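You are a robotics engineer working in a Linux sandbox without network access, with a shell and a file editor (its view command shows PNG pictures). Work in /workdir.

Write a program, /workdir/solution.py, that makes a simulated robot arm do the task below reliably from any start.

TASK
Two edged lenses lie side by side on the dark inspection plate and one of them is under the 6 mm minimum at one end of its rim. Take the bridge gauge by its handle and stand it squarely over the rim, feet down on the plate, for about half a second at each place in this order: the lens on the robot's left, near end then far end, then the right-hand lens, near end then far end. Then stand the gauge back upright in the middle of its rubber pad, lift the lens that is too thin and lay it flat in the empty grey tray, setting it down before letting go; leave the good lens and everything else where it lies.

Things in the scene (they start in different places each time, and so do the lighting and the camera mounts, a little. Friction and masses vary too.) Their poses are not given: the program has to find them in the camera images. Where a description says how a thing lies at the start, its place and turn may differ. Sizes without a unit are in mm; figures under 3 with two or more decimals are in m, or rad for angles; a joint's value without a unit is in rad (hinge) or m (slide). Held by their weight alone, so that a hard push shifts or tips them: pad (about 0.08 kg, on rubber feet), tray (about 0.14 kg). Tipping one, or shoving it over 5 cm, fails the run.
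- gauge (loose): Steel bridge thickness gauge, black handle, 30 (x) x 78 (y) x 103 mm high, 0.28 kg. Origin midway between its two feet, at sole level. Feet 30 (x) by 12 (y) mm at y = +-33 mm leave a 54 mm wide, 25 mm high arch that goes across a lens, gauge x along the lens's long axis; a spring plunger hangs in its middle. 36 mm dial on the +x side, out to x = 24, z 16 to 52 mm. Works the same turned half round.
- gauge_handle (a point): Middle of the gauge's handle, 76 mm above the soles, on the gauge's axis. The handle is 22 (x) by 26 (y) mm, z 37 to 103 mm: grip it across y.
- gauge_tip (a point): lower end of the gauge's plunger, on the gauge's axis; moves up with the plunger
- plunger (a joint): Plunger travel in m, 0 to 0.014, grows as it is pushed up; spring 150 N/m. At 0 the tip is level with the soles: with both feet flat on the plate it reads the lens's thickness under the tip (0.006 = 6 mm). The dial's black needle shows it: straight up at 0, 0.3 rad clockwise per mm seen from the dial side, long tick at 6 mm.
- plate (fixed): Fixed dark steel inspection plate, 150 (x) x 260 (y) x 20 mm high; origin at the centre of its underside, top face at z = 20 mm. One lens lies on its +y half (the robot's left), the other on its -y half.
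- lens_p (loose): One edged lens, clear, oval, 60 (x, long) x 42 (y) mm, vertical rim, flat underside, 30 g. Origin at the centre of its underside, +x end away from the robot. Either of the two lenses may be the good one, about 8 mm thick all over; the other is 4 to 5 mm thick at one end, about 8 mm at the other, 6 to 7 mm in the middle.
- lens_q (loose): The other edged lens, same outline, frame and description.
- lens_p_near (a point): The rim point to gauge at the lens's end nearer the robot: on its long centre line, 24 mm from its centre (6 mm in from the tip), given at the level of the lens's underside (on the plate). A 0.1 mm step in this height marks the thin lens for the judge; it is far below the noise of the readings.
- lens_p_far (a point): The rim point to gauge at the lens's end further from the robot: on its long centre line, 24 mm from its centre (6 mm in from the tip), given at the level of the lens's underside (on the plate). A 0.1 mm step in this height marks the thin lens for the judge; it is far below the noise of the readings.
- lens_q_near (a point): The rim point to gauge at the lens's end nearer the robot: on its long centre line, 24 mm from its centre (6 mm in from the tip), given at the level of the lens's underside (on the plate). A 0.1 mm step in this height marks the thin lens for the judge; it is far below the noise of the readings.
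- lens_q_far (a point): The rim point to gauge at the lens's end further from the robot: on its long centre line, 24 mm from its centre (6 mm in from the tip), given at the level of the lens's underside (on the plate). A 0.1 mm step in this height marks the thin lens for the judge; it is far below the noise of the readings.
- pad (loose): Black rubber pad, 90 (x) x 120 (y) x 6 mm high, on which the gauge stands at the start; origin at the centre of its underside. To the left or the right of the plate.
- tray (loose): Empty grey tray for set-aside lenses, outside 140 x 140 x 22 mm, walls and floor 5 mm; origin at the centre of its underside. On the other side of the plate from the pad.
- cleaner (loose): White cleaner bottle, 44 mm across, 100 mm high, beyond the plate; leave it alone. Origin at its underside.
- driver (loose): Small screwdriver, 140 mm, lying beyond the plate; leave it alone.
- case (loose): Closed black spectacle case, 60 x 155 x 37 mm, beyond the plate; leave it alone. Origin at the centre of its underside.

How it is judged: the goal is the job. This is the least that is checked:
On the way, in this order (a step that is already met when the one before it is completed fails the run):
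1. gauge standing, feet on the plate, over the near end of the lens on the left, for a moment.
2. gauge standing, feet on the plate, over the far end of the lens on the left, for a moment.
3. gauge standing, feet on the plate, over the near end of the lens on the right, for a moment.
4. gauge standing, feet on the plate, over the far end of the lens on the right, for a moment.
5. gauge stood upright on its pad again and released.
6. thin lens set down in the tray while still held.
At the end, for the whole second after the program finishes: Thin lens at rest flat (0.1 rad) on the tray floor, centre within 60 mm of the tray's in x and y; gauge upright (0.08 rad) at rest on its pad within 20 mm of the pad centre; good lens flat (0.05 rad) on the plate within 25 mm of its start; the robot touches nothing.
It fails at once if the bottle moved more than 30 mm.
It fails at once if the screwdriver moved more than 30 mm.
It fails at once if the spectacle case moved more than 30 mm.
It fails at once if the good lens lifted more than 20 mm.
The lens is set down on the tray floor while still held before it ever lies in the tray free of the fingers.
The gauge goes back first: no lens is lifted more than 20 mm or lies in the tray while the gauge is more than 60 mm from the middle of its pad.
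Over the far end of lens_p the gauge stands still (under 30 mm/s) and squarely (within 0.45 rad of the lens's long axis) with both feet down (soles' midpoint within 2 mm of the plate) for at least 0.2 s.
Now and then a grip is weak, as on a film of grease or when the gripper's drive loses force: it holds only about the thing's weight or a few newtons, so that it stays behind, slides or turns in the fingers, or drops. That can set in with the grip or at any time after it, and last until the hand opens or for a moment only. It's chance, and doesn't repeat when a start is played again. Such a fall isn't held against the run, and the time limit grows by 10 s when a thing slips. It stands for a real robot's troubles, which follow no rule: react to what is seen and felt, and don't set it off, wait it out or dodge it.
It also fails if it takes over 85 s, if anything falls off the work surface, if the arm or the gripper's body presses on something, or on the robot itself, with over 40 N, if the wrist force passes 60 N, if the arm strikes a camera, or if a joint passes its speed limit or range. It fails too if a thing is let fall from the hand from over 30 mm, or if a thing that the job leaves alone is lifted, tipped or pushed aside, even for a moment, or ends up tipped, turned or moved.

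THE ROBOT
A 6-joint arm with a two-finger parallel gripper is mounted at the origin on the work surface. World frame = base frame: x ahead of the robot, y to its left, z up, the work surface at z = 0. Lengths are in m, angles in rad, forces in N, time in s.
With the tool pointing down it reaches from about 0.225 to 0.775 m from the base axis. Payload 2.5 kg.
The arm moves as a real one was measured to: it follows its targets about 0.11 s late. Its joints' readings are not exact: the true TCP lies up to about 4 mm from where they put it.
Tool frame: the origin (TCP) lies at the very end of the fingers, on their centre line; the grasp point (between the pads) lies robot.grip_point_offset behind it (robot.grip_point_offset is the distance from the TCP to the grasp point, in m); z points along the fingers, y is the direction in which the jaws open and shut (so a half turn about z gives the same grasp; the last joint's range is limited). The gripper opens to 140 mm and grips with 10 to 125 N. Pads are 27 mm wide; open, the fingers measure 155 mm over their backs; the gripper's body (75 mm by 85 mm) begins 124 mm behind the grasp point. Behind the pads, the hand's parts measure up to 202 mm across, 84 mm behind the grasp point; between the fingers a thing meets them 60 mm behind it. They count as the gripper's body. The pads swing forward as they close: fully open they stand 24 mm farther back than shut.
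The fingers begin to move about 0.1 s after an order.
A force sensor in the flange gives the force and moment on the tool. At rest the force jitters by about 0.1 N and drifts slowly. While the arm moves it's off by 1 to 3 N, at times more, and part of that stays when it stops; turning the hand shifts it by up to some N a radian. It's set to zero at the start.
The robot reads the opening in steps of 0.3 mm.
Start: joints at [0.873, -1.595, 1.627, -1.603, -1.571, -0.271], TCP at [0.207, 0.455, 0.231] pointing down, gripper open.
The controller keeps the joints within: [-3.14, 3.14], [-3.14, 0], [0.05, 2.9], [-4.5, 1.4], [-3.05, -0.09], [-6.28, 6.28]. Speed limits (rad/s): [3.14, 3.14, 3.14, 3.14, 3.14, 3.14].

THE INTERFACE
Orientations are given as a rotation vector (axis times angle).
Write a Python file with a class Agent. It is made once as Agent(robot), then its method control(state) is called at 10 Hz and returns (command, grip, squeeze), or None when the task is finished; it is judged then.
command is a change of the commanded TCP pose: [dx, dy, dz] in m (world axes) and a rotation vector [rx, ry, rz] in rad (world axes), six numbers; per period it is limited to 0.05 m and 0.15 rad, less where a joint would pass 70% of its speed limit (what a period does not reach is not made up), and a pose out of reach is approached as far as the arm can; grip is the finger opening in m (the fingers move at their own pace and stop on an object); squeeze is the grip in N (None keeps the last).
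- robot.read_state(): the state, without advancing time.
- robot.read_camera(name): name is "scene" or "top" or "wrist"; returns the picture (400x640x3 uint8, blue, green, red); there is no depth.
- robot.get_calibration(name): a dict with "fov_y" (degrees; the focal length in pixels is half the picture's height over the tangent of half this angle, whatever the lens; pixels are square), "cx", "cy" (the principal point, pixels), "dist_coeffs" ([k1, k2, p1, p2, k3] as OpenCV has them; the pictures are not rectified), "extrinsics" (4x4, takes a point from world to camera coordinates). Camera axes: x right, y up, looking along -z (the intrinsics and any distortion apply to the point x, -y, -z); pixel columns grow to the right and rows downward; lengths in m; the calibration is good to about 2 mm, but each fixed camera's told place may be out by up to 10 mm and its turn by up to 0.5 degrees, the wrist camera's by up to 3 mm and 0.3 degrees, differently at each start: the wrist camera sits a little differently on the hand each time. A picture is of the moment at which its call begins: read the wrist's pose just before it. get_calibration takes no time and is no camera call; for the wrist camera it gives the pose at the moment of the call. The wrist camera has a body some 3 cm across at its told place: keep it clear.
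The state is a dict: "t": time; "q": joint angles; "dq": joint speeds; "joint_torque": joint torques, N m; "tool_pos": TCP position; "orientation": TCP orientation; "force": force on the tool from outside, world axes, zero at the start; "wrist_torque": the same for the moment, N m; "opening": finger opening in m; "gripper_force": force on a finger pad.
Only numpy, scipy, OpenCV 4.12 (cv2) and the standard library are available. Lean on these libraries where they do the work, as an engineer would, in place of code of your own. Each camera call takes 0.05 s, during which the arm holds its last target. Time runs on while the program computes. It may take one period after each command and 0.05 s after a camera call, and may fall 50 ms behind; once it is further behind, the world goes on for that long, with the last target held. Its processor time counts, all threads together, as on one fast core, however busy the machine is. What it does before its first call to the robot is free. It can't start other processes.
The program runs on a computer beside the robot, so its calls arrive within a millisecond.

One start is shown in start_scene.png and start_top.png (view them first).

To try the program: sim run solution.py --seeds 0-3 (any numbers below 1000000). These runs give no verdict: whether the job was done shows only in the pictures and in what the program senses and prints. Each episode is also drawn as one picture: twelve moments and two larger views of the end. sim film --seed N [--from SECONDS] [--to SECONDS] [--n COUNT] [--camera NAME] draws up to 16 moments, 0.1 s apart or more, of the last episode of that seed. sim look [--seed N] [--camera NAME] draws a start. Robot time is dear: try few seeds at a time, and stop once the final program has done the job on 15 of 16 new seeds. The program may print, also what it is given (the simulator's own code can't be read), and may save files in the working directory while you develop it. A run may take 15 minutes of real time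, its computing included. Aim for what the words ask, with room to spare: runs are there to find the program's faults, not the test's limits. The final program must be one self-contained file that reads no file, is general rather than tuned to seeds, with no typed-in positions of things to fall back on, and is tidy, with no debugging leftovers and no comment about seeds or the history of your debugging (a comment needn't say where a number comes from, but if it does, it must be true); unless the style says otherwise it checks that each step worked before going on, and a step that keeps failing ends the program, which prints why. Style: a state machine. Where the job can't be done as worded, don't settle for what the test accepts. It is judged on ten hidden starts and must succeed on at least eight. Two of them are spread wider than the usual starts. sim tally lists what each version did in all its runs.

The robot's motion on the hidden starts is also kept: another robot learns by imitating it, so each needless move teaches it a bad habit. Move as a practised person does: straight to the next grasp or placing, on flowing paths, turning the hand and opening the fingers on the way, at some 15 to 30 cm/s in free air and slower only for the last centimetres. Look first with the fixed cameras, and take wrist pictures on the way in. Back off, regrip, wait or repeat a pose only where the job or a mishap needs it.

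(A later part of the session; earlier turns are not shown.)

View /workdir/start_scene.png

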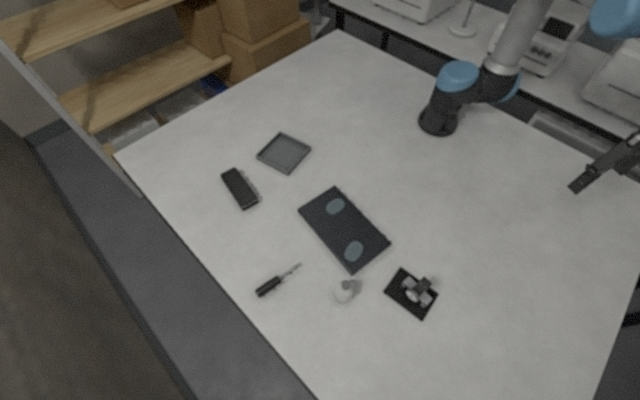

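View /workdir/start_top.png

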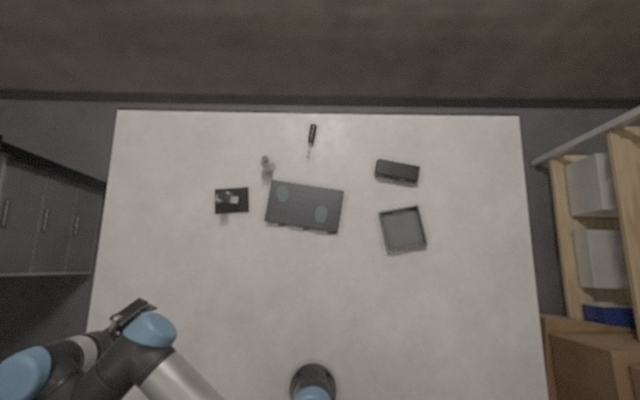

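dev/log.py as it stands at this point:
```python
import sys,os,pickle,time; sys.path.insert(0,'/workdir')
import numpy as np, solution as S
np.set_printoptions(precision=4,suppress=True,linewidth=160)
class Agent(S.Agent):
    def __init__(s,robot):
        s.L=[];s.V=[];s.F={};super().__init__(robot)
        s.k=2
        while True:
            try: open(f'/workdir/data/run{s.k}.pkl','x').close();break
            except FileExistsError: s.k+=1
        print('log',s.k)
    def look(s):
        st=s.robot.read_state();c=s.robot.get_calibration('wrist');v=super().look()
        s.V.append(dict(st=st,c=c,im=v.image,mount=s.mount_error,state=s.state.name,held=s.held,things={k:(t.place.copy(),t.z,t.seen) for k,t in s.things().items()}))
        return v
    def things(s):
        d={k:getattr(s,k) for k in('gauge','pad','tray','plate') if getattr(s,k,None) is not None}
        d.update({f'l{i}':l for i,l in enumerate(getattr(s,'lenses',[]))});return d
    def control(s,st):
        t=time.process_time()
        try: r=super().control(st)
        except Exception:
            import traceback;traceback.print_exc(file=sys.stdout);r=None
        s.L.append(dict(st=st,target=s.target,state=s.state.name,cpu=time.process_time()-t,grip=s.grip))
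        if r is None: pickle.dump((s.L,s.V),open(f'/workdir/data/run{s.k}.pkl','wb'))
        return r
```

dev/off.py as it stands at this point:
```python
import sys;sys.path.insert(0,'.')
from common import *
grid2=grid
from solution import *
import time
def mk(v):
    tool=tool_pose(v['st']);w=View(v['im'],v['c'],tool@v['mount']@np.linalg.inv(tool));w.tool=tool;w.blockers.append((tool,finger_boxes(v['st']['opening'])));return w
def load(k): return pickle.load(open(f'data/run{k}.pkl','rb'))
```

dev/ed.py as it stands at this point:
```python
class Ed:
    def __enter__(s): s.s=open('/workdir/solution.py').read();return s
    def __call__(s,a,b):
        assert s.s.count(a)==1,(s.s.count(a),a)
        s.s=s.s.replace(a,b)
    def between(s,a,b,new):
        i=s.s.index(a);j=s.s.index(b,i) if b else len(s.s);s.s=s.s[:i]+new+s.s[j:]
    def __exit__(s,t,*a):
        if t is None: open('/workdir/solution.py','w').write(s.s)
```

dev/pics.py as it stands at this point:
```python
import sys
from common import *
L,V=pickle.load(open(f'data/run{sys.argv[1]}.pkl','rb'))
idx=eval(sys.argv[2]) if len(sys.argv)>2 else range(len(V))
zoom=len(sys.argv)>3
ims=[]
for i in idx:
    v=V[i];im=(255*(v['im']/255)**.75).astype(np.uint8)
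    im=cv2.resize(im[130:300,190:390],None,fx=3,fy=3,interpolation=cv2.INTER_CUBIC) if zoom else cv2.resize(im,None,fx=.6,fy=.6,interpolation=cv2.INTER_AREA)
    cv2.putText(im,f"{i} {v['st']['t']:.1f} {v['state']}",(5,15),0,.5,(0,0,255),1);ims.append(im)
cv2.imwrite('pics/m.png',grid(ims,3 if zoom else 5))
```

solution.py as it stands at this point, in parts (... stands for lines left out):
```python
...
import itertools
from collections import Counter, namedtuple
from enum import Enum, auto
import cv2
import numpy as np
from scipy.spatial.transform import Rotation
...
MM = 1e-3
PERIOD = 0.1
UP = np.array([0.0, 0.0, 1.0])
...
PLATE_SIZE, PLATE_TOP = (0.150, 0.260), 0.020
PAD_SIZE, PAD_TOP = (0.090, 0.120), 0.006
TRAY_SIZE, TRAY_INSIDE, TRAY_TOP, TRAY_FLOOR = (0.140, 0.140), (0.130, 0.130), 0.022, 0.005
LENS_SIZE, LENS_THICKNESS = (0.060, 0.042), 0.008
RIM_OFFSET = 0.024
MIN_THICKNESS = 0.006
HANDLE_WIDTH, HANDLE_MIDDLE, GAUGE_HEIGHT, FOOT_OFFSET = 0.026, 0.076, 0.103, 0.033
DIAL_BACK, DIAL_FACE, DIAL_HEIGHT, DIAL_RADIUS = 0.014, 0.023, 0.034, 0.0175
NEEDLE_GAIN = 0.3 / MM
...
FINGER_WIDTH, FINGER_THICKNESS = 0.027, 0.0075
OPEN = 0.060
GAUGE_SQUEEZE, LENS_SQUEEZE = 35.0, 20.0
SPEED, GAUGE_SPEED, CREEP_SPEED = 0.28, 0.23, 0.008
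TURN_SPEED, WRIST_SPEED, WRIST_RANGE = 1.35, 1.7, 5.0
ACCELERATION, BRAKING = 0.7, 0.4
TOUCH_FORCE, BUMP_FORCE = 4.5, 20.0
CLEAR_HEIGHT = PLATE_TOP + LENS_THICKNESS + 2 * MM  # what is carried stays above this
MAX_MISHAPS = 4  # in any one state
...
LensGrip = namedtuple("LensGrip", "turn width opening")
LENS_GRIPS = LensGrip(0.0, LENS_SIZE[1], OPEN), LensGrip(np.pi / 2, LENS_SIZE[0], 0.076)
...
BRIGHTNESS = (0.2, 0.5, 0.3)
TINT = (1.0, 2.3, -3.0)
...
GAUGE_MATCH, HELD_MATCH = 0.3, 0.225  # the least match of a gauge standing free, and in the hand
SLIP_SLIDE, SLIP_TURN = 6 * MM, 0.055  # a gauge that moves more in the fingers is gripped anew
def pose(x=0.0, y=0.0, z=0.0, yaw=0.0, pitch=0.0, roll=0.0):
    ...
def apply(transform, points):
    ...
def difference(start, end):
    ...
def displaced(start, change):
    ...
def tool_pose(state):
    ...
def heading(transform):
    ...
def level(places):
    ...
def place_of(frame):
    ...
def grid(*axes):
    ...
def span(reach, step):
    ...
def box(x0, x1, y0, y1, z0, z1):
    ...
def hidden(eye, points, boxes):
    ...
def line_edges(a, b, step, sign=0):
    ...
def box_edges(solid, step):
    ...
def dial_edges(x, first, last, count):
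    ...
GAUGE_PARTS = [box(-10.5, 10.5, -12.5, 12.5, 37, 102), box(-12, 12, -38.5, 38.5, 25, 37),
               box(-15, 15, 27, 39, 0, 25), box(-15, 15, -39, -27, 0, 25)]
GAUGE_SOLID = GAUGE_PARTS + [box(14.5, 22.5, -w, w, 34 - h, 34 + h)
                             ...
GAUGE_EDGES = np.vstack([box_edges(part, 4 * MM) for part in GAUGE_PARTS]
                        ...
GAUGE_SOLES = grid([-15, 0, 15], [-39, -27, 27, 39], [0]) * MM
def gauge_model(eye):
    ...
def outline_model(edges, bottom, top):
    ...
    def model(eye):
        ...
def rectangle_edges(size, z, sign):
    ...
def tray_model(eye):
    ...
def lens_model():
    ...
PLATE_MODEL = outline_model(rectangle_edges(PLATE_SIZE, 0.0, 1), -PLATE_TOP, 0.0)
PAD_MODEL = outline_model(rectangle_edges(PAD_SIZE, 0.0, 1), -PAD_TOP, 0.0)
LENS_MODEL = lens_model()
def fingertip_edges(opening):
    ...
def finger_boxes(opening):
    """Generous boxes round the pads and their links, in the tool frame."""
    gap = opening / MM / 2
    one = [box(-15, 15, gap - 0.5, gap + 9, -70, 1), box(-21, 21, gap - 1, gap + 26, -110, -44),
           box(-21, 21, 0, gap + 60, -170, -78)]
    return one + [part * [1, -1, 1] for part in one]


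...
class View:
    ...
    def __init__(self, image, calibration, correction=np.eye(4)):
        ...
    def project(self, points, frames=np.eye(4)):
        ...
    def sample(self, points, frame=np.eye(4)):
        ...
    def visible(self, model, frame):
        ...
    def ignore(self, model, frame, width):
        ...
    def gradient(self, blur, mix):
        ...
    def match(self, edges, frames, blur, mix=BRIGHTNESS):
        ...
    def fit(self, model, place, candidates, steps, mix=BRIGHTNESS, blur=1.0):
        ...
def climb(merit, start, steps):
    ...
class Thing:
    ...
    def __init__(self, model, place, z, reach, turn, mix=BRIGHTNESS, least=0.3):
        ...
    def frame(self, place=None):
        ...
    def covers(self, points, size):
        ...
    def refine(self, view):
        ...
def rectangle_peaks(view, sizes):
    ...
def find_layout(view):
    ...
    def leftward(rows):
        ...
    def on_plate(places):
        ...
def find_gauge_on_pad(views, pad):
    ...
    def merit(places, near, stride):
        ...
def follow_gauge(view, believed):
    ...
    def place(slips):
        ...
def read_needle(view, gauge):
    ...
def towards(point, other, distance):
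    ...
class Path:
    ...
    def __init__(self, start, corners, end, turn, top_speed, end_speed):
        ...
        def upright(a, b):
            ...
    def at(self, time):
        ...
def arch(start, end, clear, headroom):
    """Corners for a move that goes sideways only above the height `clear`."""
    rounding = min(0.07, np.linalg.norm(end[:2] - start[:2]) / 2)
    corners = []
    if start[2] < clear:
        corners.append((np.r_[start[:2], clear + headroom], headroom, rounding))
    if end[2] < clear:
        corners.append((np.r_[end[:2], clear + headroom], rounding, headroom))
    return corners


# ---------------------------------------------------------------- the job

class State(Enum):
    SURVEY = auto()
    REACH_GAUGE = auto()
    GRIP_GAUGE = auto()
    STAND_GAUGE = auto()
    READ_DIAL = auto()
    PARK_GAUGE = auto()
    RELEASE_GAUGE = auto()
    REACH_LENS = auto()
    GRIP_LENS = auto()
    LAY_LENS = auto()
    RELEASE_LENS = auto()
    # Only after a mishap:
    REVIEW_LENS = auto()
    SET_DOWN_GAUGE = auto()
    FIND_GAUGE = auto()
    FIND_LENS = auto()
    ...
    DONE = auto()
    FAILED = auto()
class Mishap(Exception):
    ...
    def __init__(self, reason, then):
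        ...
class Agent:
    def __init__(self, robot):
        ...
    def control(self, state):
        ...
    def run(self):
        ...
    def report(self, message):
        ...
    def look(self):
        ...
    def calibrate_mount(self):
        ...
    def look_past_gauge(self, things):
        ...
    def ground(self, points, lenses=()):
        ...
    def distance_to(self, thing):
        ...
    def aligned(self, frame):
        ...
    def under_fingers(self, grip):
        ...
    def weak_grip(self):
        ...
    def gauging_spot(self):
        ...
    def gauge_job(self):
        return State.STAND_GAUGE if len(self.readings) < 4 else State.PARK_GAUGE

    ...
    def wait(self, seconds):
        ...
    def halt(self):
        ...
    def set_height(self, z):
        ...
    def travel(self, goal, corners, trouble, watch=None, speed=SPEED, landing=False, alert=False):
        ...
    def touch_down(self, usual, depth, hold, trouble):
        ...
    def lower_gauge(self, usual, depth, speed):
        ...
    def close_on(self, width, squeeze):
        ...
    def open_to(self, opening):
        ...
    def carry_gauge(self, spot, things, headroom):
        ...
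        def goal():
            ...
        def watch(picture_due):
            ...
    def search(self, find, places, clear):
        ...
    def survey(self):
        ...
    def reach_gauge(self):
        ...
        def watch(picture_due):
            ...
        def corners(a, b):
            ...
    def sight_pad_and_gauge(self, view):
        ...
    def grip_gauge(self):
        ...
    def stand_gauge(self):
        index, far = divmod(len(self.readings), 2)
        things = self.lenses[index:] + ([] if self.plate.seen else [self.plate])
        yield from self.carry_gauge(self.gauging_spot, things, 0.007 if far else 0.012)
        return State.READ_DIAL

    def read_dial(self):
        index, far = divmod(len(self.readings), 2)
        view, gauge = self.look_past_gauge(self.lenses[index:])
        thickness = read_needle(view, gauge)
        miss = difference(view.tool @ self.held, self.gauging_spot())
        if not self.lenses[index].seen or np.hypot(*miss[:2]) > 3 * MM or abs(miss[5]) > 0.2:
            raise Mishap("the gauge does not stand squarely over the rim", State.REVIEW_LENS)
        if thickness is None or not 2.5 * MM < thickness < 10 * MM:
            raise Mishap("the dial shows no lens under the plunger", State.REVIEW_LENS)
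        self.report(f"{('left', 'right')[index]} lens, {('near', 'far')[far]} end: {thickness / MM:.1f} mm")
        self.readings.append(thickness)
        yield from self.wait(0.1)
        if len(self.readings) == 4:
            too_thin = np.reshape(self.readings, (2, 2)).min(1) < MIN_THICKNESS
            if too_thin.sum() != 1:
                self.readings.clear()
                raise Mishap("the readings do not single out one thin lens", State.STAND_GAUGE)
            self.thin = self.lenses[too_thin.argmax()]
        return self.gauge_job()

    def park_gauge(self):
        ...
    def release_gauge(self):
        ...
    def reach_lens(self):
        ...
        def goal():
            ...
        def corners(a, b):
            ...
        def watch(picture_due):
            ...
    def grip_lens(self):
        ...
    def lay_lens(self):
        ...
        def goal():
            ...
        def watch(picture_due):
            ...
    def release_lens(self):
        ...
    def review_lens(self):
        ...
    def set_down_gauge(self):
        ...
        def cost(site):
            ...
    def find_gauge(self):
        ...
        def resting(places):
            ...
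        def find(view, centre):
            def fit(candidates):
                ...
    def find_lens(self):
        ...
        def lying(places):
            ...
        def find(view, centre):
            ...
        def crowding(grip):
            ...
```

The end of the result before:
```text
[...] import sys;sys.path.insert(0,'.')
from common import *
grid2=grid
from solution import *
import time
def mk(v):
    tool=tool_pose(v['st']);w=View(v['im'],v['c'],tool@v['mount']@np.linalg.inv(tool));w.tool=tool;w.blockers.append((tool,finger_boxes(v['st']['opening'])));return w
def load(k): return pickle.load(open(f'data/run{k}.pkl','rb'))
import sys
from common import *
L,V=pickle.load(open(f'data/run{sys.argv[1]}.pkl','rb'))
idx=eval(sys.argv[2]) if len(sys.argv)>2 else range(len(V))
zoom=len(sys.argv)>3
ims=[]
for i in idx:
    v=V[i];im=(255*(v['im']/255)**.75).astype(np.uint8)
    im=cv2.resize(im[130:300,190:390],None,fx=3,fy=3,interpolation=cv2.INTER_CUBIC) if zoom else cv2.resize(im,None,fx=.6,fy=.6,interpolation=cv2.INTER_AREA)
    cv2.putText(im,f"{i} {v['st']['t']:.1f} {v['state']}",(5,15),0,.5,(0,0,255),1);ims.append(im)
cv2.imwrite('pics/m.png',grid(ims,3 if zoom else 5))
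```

```bash
cd /workdir; sim run dev/log.py --seeds 200
```

```text
seed 200: ran (28.42 s, 0.28 s of it while the program computed)
  peaks (forces smoothed over 0.04 s; joint_speed as a share of its limit): {'wrist_N': 13.43, 'joint_speed': 0.45}
  printed:
    log 25
      6.1 s  READ_DIAL: the gauge does not stand squarely over the rim
      9.3 s  READ_DIAL: left lens, near end: 7.6 mm
     11.0 s  READ_DIAL: left lens, far end: 7.5 mm
     13.5 s  READ_DIAL: right lens, near end: 7.4 mm
     15.4 s  READ_DIAL: right lens, far end: 3.7 mm
     27.1 s  RELEASE_LENS: the thin lens lies in the tray
seed 200 drawn, picture: /workdir/pics/film_73_200.png
1 run
```

```bash
cd /workdir; cat > dev/q.py <<'E'
from off import *
np.set_printoptions(precision=4,suppress=True,linewidth=160)
L,V=load(int(sys.argv[1]))
final=[v for v in V if v['state']=='PARK_GAUGE'][0]['things']
print('final',final['l0'],final['l1'])
for i,v in enumerate(V):
    if v['state'] not in('STAND_GAUGE','READ_DIAL','REVIEW_LENS'): continue
    w=mk(v); g,_=follow_gauge(w,w.tool@v['held']); w.blockers.append((g,GAUGE_SOLID))
    for k in('l0','l1'):
        p,z,seen=v['things'][k]
        t=Thing(LENS_MODEL,p,z,.021,.24,TINT)
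        sh=w.visible(t.model,t.frame())[1]
        s=span(t.reach,3*MM)
        pl,m,sh2=w.fit(t.model,t.frame,t.place+grid(s,s,span(t.turn,.12)),[MM,MM,.02],TINT)
        print(i,f"{v['st']['t']:.1f}",v['state'][:6],k,seen,'prior err',(p-final[k][0]),f'share {sh:.2f} fit m {m:.2f} sh {sh2:.2f}',(pl-final[k][0]))
    if v['st']['t']>9.5:break
E
python3 dev/q.py 25; python3 dev/pics.py 25 "range(4,24)"
```

View /workdir/pics/m.png

```text
final (array([ 0.4606,  0.0868, -0.4525]), 0.02, True) (array([ 0.483 , -0.0731, -0.2817]), 0.02, True)
6 3.4 STAND_ l0 False prior err [0.0027 0.0065 0.0027] share 0.00 fit m 0.00 sh 0.00 [0.0027 0.0065 0.0027]
6 3.4 STAND_ l1 False prior err [ 0.0039  0.0052 -0.0556] share 0.00 fit m 0.00 sh 0.00 [ 0.0039  0.0052 -0.0556]
7 3.7 STAND_ l0 False prior err [0.0027 0.0065 0.0027] share 0.00 fit m 0.00 sh 0.00 [0.0027 0.0065 0.0027]
7 3.7 STAND_ l1 False prior err [ 0.0039  0.0052 -0.0556] share 0.00 fit m 0.00 sh 0.00 [ 0.0039  0.0052 -0.0556]
8 4.1 STAND_ l0 False prior err [0.0027 0.0065 0.0027] share 0.00 fit m 0.00 sh 0.00 [0.0027 0.0065 0.0027]
8 4.1 STAND_ l1 False prior err [ 0.0039  0.0052 -0.0556] share 0.00 fit m 0.00 sh 0.00 [ 0.0039  0.0052 -0.0556]
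9 4.4 STAND_ l0 False prior err [0.0027 0.0065 0.0027] share 0.21 fit m 0.49 sh 0.18 [-0.0003 -0.0024 -0.0723]
9 4.4 STAND_ l1 False prior err [ 0.0039  0.0052 -0.0556] share 0.00 fit m 0.00 sh 0.00 [ 0.0039  0.0052 -0.0556]
10 4.8 STAND_ l0 False prior err [0.0027 0.0065 0.0027] share 0.45 fit m 0.50 sh 0.48 [-0.0005 -0.0024 -0.0223]
10 4.8 STAND_ l1 False prior err [ 0.0039  0.0052 -0.0556] share 0.00 fit m 0.00 sh 0.00 [ 0.0039  0.0052 -0.0556]
11 5.1 STAND_ l0 False prior err [0.0027 0.0065 0.0027] share 0.06 fit m 0.00 sh 0.06 [0.0027 0.0065 0.0027]
11 5.1 STAND_ l1 False prior err [ 0.0039  0.0052 -0.0556] share 0.00 fit m 0.00 sh 0.00 [ 0.0039  0.0052 -0.0556]
12 6.1 READ_D l0 False prior err [0.0027 0.0065 0.0027] share 0.02 fit m 0.00 sh 0.02 [0.0027 0.0065 0.0027]
12 6.1 READ_D l1 False prior err [ 0.0039  0.0052 -0.0556] share 0.00 fit m 0.00 sh 0.00 [ 0.0039  0.0052 -0.0556]
13 7.5 REVIEW l0 False prior err [0.0027 0.0065 0.0027] share 1.00 fit m 0.62 sh 1.00 [ 0.0006 -0.0004 -0.0073]
13 7.5 REVIEW l1 False prior err [ 0.0039  0.0052 -0.0556] share 0.83 fit m 0.49 sh 0.76 [ 0.0011  0.0007 -0.0156]
14 7.9 STAND_ l0 True prior err [ 0.0006 -0.0004 -0.0073] share 0.95 fit m 0.61 sh 0.95 [-0.0005  0.0001 -0.0023]
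14 7.9 STAND_ l1 False prior err [ 0.0039  0.0052 -0.0556] share 0.71 fit m 0.49 sh 0.73 [-0.0002  0.0012 -0.0131]
15 8.2 STAND_ l0 True prior err [-0.0001 -0.0001 -0.0039] share 0.46 fit m 0.56 sh 0.46 [-0.0014  0.0007  0.0011]
15 8.2 STAND_ l1 True prior err [-0.0002  0.0012 -0.0131] share 0.17 fit m 0.47 sh 0.17 [0.     0.0045 0.3294]
16 9.3 READ_D l0 True prior err [-0.0001 -0.0001 -0.0039] share 0.02 fit m 0.00 sh 0.02 [-0.0001 -0.0001 -0.0039]
16 9.3 READ_D l1 True prior err [-0.0002  0.0012 -0.0131] share 0.00 fit m 0.00 sh 0.00 [-0.0002  0.0012 -0.0131]
17 9.7 STAND_ l0 True prior err [-0.0001 -0.0001 -0.0039] share 0.15 fit m 0.00 sh 0.15 [-0.0001 -0.0001 -0.0039]
17 9.7 STAND_ l1 True prior err [-0.0002  0.0012 -0.0131] share 0.00 fit m 0.00 sh 0.00 [-0.0002  0.0012 -0.0131]
```

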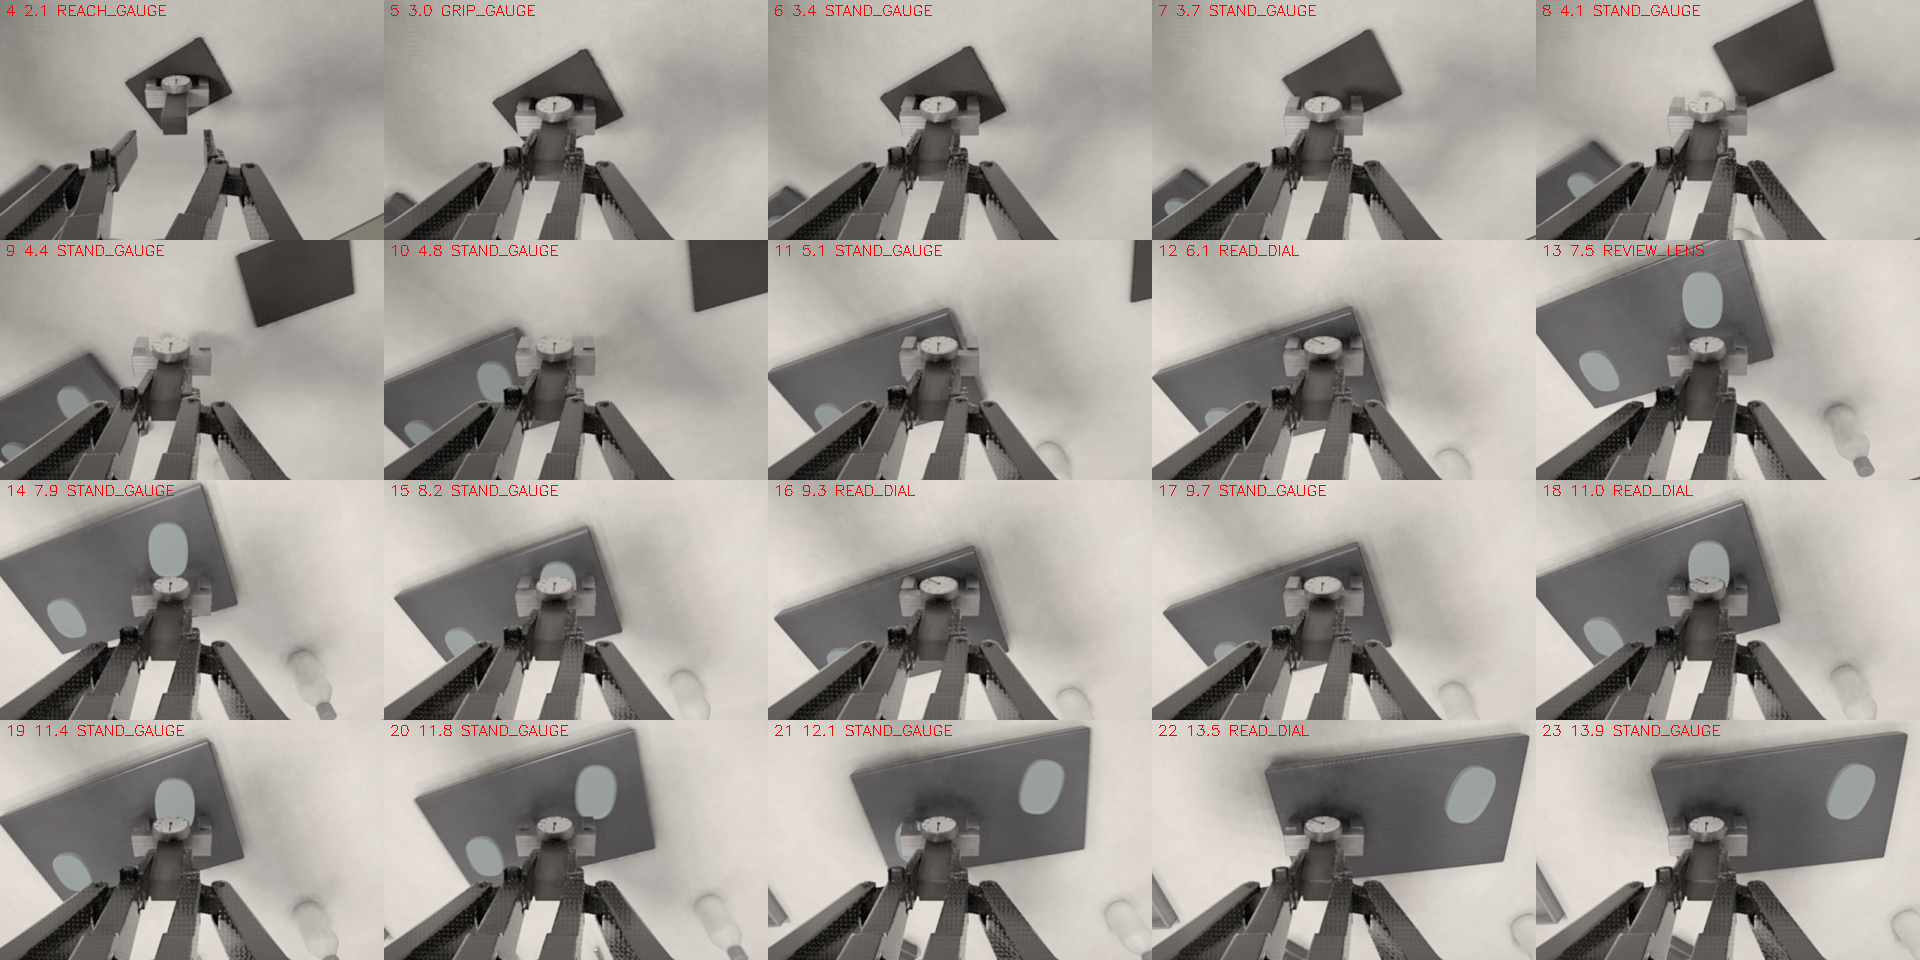

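```bash
cd /workdir; cat > dev/q2.py <<'E'
from off import *
import solution as S
def fb(opening):
    gap = opening / MM / 2
    one = eval(open('dev/fb.txt').read())
    return one + [part * [1, -1, 1] for part in one]
ims=[]
for k,i in eval(sys.argv[1]):
    L,V=load(k);v=V[i];w=mk(v)
    im=(255*(v['im']/255)**.6).astype(np.uint8)
    # rays
    g=grid(np.arange(-.3,.3,.0008),np.arange(-.3,.3,.0008),[0.1])
    eye=apply(np.linalg.inv(w.tool),w.eye)
    u,vv=w.project(g,w.tool)
    ok=(u>0)&(u<639)&(vv>0)&(vv<399)
    for boxes,col in((finger_boxes(v['st']['opening']),(0,0,255)),(fb(v['st']['opening']),(0,255,0))):
        h=hidden(eye,g[ok],boxes);m=np.zeros((400,640),np.uint8);m[vv[ok][h].astype(int),u[ok][h].astype(int)]=255
        m=cv2.morphologyEx(m,cv2.MORPH_CLOSE,np.ones((5,5)))
        cv2.drawContours(im,cv2.findContours(m,cv2.RETR_LIST,1)[0],-1,col,1)
    print(k,i,v['st']['opening'],eye)
    ims.append(cv2.resize(im,None,fx=1.5,fy=1.5,interpolation=cv2.INTER_CUBIC))
cv2.imwrite('pics/m.png',grid2(ims,2))
E
echo "[box(-15, 15, gap - 0.5, gap + 9, -70, 1), box(-21, 21, gap - 1, gap + 26, -110, -44),box(-21, 21, 0, gap + 60, -170, -78)]" > dev/fb.txt
python3 dev/q2.py "[(25,10),(25,4),(25,0),(25,-1)]"; ls data
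```

View /workdir/pics/m.png

```text
25 10 0.025086 [ 0.0744  0.0223 -0.2244]
25 4 0.060003 [ 0.0744  0.0223 -0.2244]
25 0 0.140007 [ 0.0751  0.0208 -0.2239]
25 -1 0.060003 [ 0.0744  0.0223 -0.2244]
p1_0.pkl
run0.pkl
run1.pkl
run10.pkl
run11.pkl
run12.pkl
run13.pkl
run14.pkl
run15.pkl
run16.pkl
run17.pkl
run18.pkl
run19.pkl
run2.pkl
run20.pkl
run21.pkl
run22.pkl
run23.pkl
run24.pkl
run25.pkl
run3.pkl
run4.pkl
run5.pkl
run6.pkl
run7.pkl
run8.pkl
run9.pkl
start0.pkl
start1.pkl
start10.pkl
start11.pkl
start12.pkl
start13.pkl
start14.pkl
start15.pkl
start16.pkl
start2.pkl
start3.pkl
start4.pkl
start5.pkl
start6.pkl
start7.pkl
start8.pkl
start9.pkl
```

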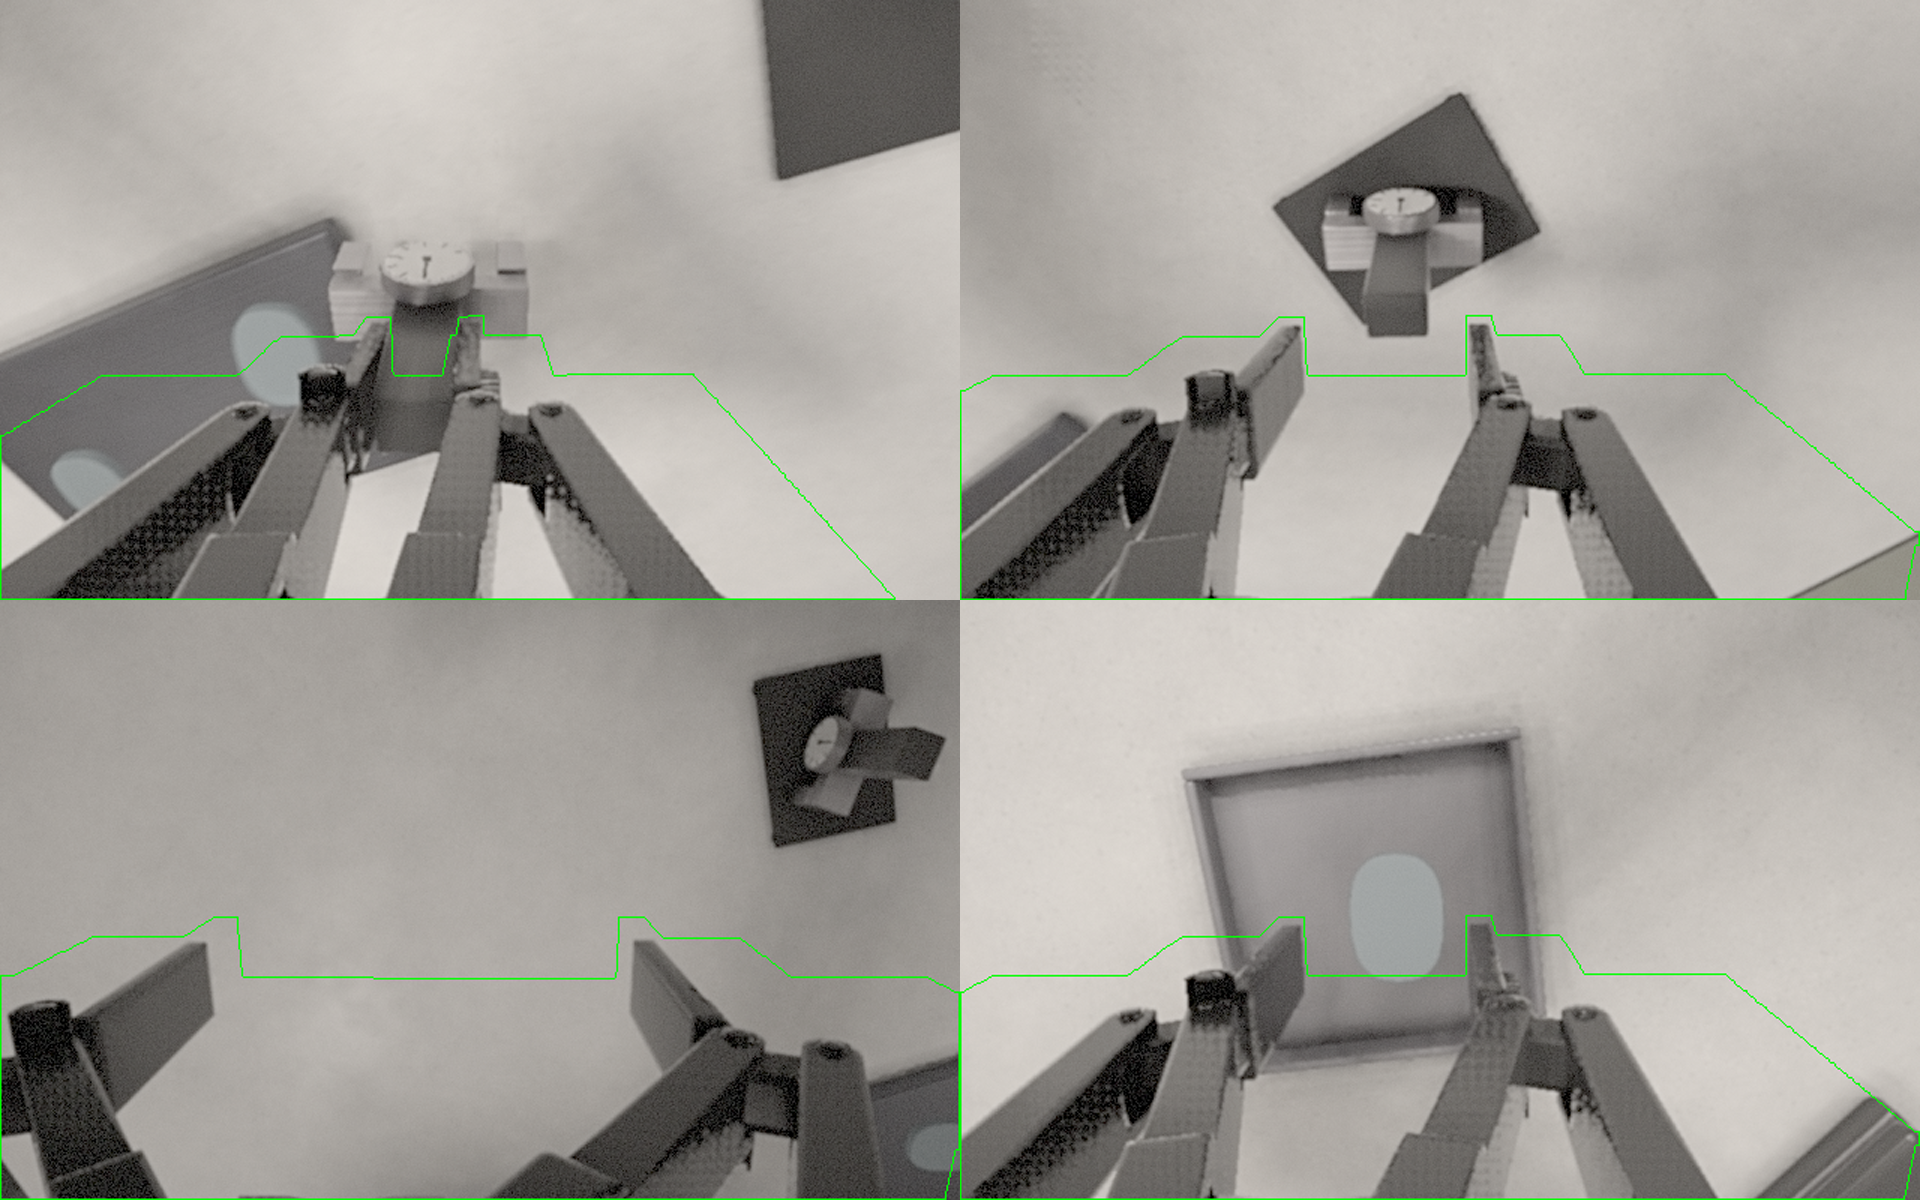

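```bash
cd /workdir; echo "[box(-15, 15, gap - 0.5, gap + 9, -70, 1), box(-15, 15, gap - 1, gap + 17, -110, -53),box(-15, 15, gap-1, gap + 36, -100, -73),box(-21, 21, 0, gap + 40, -170, -100)]" > dev/fb.txt
python3 dev/q2.py "[(25,10),(25,4),(10,12),(8,-1)]"
```

View /workdir/pics/m.png

```text
25 10 0.025086 [ 0.0744  0.0223 -0.2244]
25 4 0.060003 [ 0.0744  0.0223 -0.2244]
10 12 0.025086 [ 0.075   0.0201 -0.2231]
8 -1 0.060003 [ 0.0755  0.0211 -0.2218]
```

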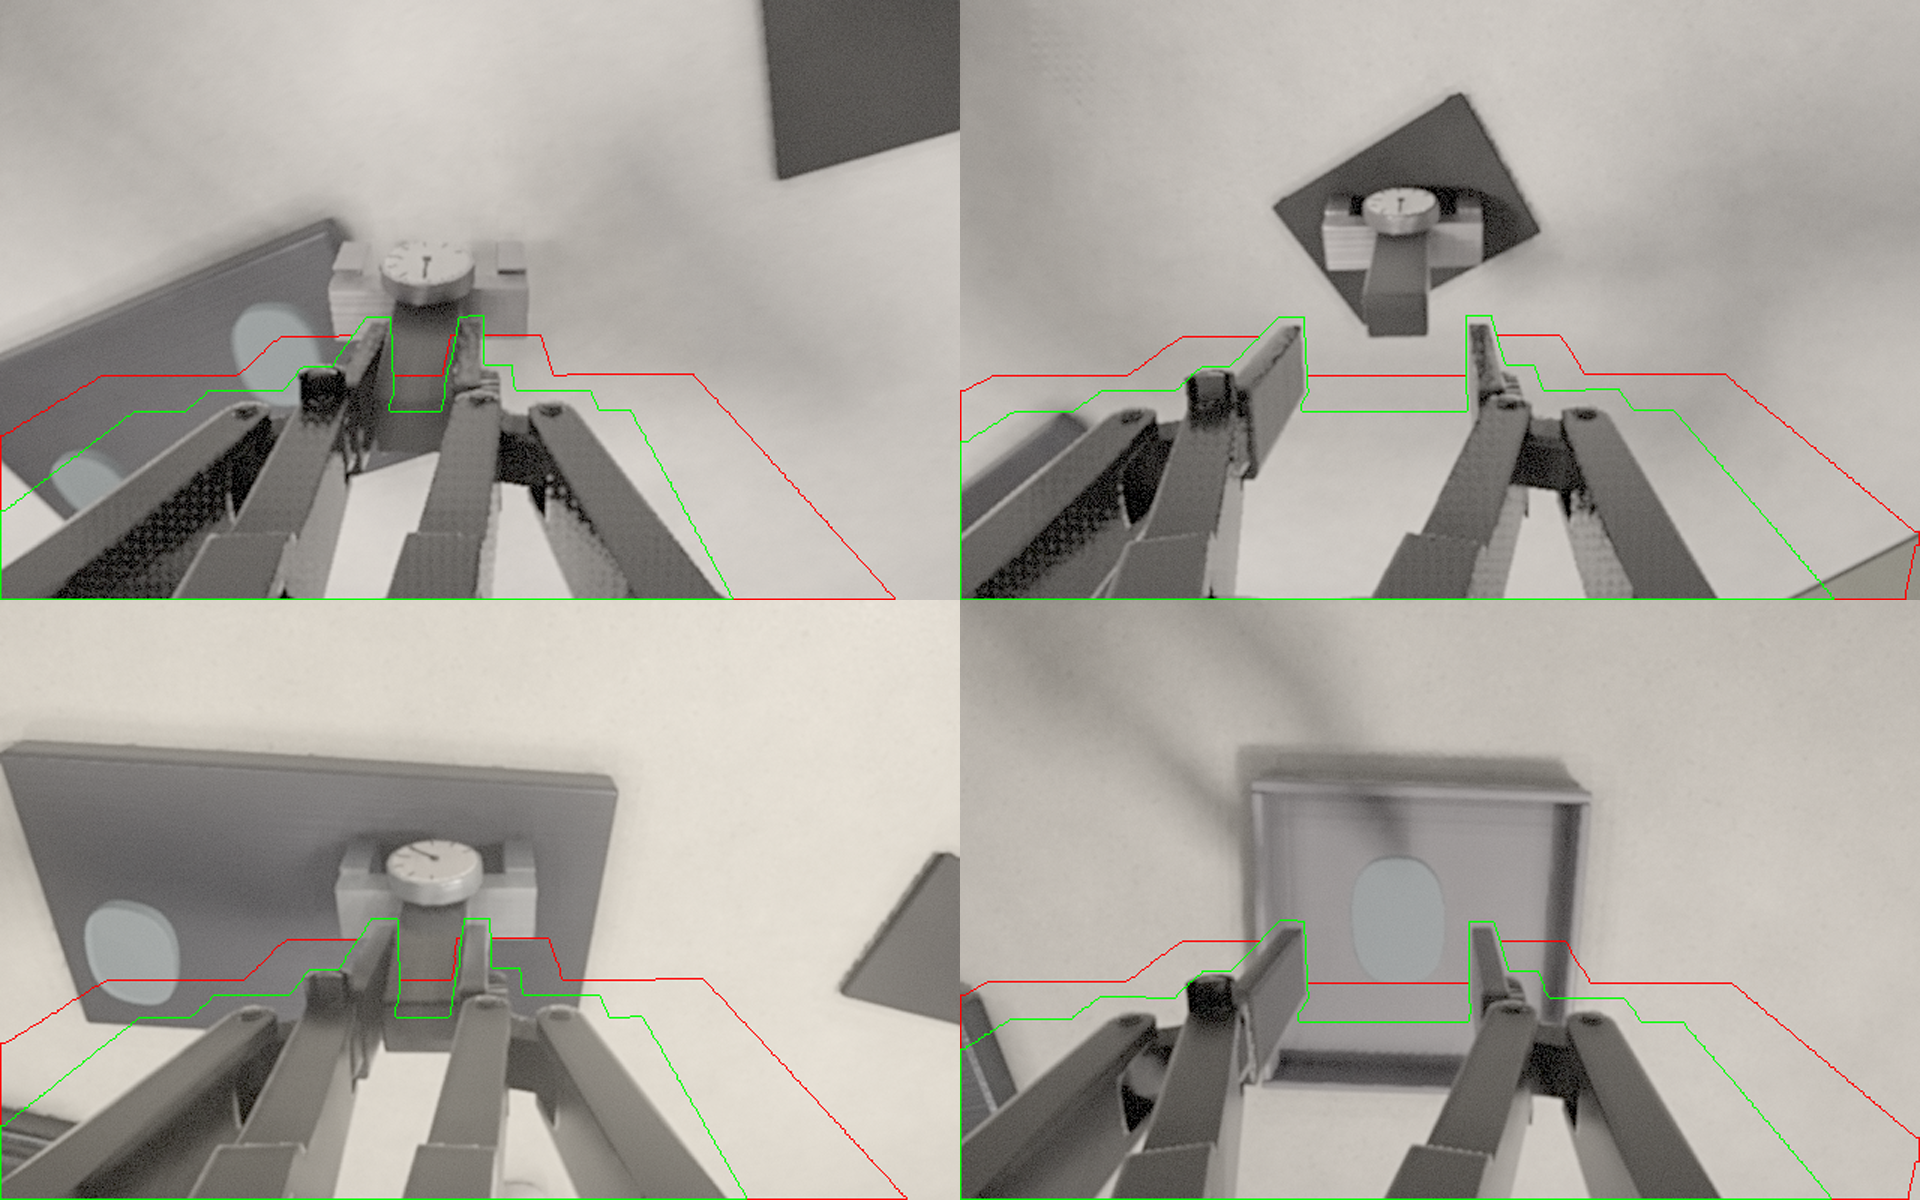

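```bash
cd /workdir; cp solution.py dev/v11.py; cat > dev/q3.py <<'E'
from off import *
import solution as S
np.set_printoptions(precision=2,suppress=True,linewidth=170)
def fb(opening):
    gap = opening / MM / 2
    one = [box(-15, 15, gap - 0.5, gap + 9, -70, 1), box(-15, 15, gap - 1, gap + 17, -80, -53),
           box(-15, 15, gap - 1, gap + 33, -110, -76), box(-21, 21, 0, gap + 38, -170, -105)]
    return one + [part * [1, -1, 1] for part in one]
def view(v,f):
    w=mk(v);w.blockers=[(w.tool,f(v['st']['opening']))];return w
def held(w,believed):
    def place(slips):
        pivot = believed @ pose(z=HANDLE_MIDDLE, pitch=slips[..., 1])
        return pivot @ pose(z=slips[..., 0] - HANDLE_MIDDLE)
    slip, match, _ = w.fit(gauge_model, place, grid(np.arange(-25, 4) * 2 * MM, span(0.48, 0.06)), [0.7 * MM, 0.015])
    return match,slip[0]/MM,slip[1]
for k in range(2,26):
    try: L,V=load(k)
    except Exception: continue
    P=[v for v in V if v['state']=='PARK_GAUGE']
    if not P: continue
    final=P[0]['things'];out=[]
    for f in(finger_boxes,fb):
        H=[];E=[];best=[0,0];flag=0;nr=0
        for v in V:
            if v['state'] not in('STAND_GAUGE','READ_DIAL','PARK_GAUGE') or v['st']['opening']<.02: continue
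            w=view(v,f);H.append(held(w,w.tool@v['held']))
            g,sl=follow_gauge(w,w.tool@v['held']);flag+=sl
            if sl: continue
            w.blockers.append((g,GAUGE_SOLID))
            if v['state']=='PARK_GAUGE':continue
            for j,n in enumerate(('l0','l1')):
                p,z,seen=v['things'][n]
                t=Thing(LENS_MODEL,p,z,.021,.24,TINT)
                if nr<=2*j: best[j]=max(best[j],w.visible(t.model,pose(*final[n][0][:2],z,final[n][0][2]))[1])
                if nr<=2*j+1 and t.refine(w): E.append(np.linalg.norm((t.place-final[n][0])[:2])/MM)
            nr+=v['state']=='READ_DIAL'
        H=np.array(H)
        out.append(f"m min {H[:,0].min():.2f} med {np.median(H[:,0]):.2f} sl {np.percentile(np.abs(H[:,1]),90):.1f} {np.percentile(np.abs(H[:,2]),90):.3f} fl {flag} n {len(E):2d} e {np.median(E):.1f} {max(E):.1f} b {best[0]:.2f} {best[1]:.2f}")
    print(f'{k:2d}',' | '.join(out))
E
python3 dev/q3.py
```

```text
 2 m min 0.39 med 0.47 sl 2.2 0.026 fl 0 n 13 e 1.2 3.2 b 1.00 1.00 | m min 0.40 med 0.45 sl 2.1 0.026 fl 0 n 12 e 1.1 3.2 b 1.00 1.00
 4 m min 0.40 med 0.46 sl 1.6 0.024 fl 0 n 14 e 0.6 2.7 b 1.00 1.00 | m min 0.40 med 0.45 sl 1.6 0.023 fl 0 n 14 e 0.6 2.7 b 1.00 1.00
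 5 m min 0.33 med 0.48 sl 1.6 0.026 fl 0 n 14 e 0.8 1.7 b 1.00 1.00 | m min 0.35 med 0.46 sl 1.8 0.022 fl 0 n 14 e 0.8 1.7 b 1.00 1.00
 6 m min 0.40 med 0.47 sl 4.2 0.030 fl 0 n 13 e 1.1 2.8 b 1.00 1.00 | m min 0.40 med 0.47 sl 4.2 0.028 fl 0 n 13 e 1.0 2.8 b 1.00 1.00
 7 m min 0.43 med 0.46 sl 1.4 0.024 fl 0 n  6 e 0.3 1.4 b 1.00 1.00 | m min 0.42 med 0.45 sl 1.9 0.028 fl 0 n  6 e 0.3 1.4 b 1.00 1.00
 8 m min 0.31 med 0.42 sl 0.8 0.017 fl 0 n  8 e 0.9 2.0 b 1.00 1.00 | m min 0.32 med 0.42 sl 1.1 0.021 fl 0 n 10 e 0.9 2.0 b 1.00 1.00
 9 m min 0.41 med 0.46 sl 1.8 0.023 fl 0 n 14 e 1.2 2.6 b 1.00 1.00 | m min 0.42 med 0.46 sl 1.2 0.016 fl 0 n 14 e 1.2 2.6 b 1.00 1.00
10 m min 0.36 med 0.45 sl 4.2 0.014 fl 0 n 10 e 1.3 2.2 b 1.00 1.00 | m min 0.36 med 0.44 sl 3.6 0.007 fl 0 n 10 e 1.3 2.5 b 1.00 1.00
11 m min 0.36 med 0.42 sl 1.1 0.020 fl 0 n 14 e 1.2 2.5 b 1.00 1.00 | m min 0.37 med 0.42 sl 1.1 0.017 fl 0 n 14 e 1.2 2.5 b 1.00 1.00
18 m min 0.32 med 0.43 sl 1.5 0.022 fl 1 n 10 e 1.4 2.8 b 1.00 0.76 | m min 0.33 med 0.43 sl 1.5 0.020 fl 1 n 15 e 1.7 3.6 b 1.00 1.00
25 m min 0.31 med 0.36 sl 1.9 0.022 fl 0 n  2 e 0.9 1.3 b 0.49 0.73 | m min 0.31 med 0.37 sl 1.7 0.018 fl 0 n  5 e 1.5 2.5 b 0.72 1.00
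```

```bash
cd /workdir; cat > dev/e.py <<'E'
from ed import Ed
with Ed() as rep:
    rep('''    """Generous boxes round the pads and their links, in the tool frame."""
    gap = opening / MM / 2
    one = [box(-15, 15, gap - 0.5, gap + 9, -70, 1), box(-21, 21, gap - 1, gap + 26, -110, -44),
           box(-21, 21, 0, gap + 60, -170, -78)]
''','''    """Boxes round the pads and their links, in the tool frame."""
    gap = opening / MM / 2
    one = [box(-15, 15, gap - 0.5, gap + 9, -70, 1), box(-15, 15, gap - 1, gap + 17, -80, -53),
           box(-15, 15, gap - 1, gap + 33, -110, -76), box(-21, 21, 0, gap + 38, -170, -105)]
''')
    rep('''        things = self.lenses[index:] + ([] if self.plate.seen else [self.plate])
        yield from self.carry_gauge(self.gauging_spot, things, 0.007 if far else 0.012)
''','''
        def spot():
            frame = self.gauging_spot()
            above = np.linalg.norm((self.target @ self.held - frame)[:2, 3]) < 0.015
            if above and not self.lenses[index].seen:
                raise Mishap("the lens was not seen on the way in", State.REVIEW_LENS)
            return frame

        things = self.lenses[index:] + ([] if self.plate.seen else [self.plate])
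        yield from self.carry_gauge(spot, things, 0.007 if far else 0.012)
''')
    rep("if not self.lenses[index].seen or np.hypot(*miss[:2])","if np.hypot(*miss[:2])")
E
python3 dev/e.py; diff dev/v11.py solution.py
cat > dev/blind.py <<'E'
import sys; sys.path.insert(0,'/workdir')
import solution as S
class Agent(S.Agent):
    reviewed=False
    def look_past_gauge(s,things):
        s.reviewed|=s.state is S.State.REVIEW_LENS
        return super().look_past_gauge(things if s.reviewed else [t for t in things if t not in s.lenses])
E
sim run solution.py --seeds 200; sim run dev/blind.py --seeds 201
```

```text
212c212
<     """Generous boxes round the pads and their links, in the tool frame."""
---
>     """Boxes round the pads and their links, in the tool frame."""
214,215c214,215
<     one = [box(-15, 15, gap - 0.5, gap + 9, -70, 1), box(-21, 21, gap - 1, gap + 26, -110, -44),
<            box(-21, 21, 0, gap + 60, -170, -78)]
---
>     one = [box(-15, 15, gap - 0.5, gap + 9, -70, 1), box(-15, 15, gap - 1, gap + 17, -80, -53),
>            box(-15, 15, gap - 1, gap + 33, -110, -76), box(-21, 21, 0, gap + 38, -170, -105)]
892a893,900
> 
>         def spot():
>             frame = self.gauging_spot()
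>             above = np.linalg.norm((self.target @ self.held - frame)[:2, 3]) < 0.015
>             if above and not self.lenses[index].seen:
>                 raise Mishap("the lens was not seen on the way in", State.REVIEW_LENS)
>             return frame
> 
894c902
<         yield from self.carry_gauge(self.gauging_spot, things, 0.007 if far else 0.012)
---
>         yield from self.carry_gauge(spot, things, 0.007 if far else 0.012)
902c910
<         if not self.lenses[index].seen or np.hypot(*miss[:2]) > 3 * MM or abs(miss[5]) > 0.2:
---
>         if np.hypot(*miss[:2]) > 3 * MM or abs(miss[5]) > 0.2:
seed 200: ran (28.97 s, 0.47 s of it while the program computed)
  peaks (forces smoothed over 0.04 s; joint_speed as a share of its limit): {'wrist_N': 13.84, 'joint_speed': 0.45}
  printed:
      3.4 s  STAND_GAUGE: the gauge has slipped in the fingers
      9.4 s  READ_DIAL: left lens, near end: 7.4 mm
     11.3 s  READ_DIAL: left lens, far end: 7.5 mm
     13.8 s  READ_DIAL: right lens, near end: 7.1 mm
     15.8 s  READ_DIAL: right lens, far end: 3.7 mm
     27.6 s  RELEASE_LENS: the thin lens lies in the tray
seed 200 drawn, picture: /workdir/pics/film_74_200.png
1 run
seed 201: ran (28.16 s, 0.26 s of it while the program computed)
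  peaks (forces smoothed over 0.04 s; joint_speed as a share of its limit): {'wrist_N': 13.81, 'joint_speed': 0.48}
  printed:
      7.8 s  STAND_GAUGE: the lens was not seen on the way in
     10.9 s  READ_DIAL: left lens, near end: 7.7 mm
     12.6 s  READ_DIAL: left lens, far end: 7.5 mm
     14.9 s  READ_DIAL: right lens, near end: 7.2 mm
     16.8 s  READ_DIAL: right lens, far end: 3.5 mm
     26.8 s  RELEASE_LENS: the thin lens lies in the tray
seed 201 drawn, picture: /workdir/pics/film_75_201.png
1 run
```

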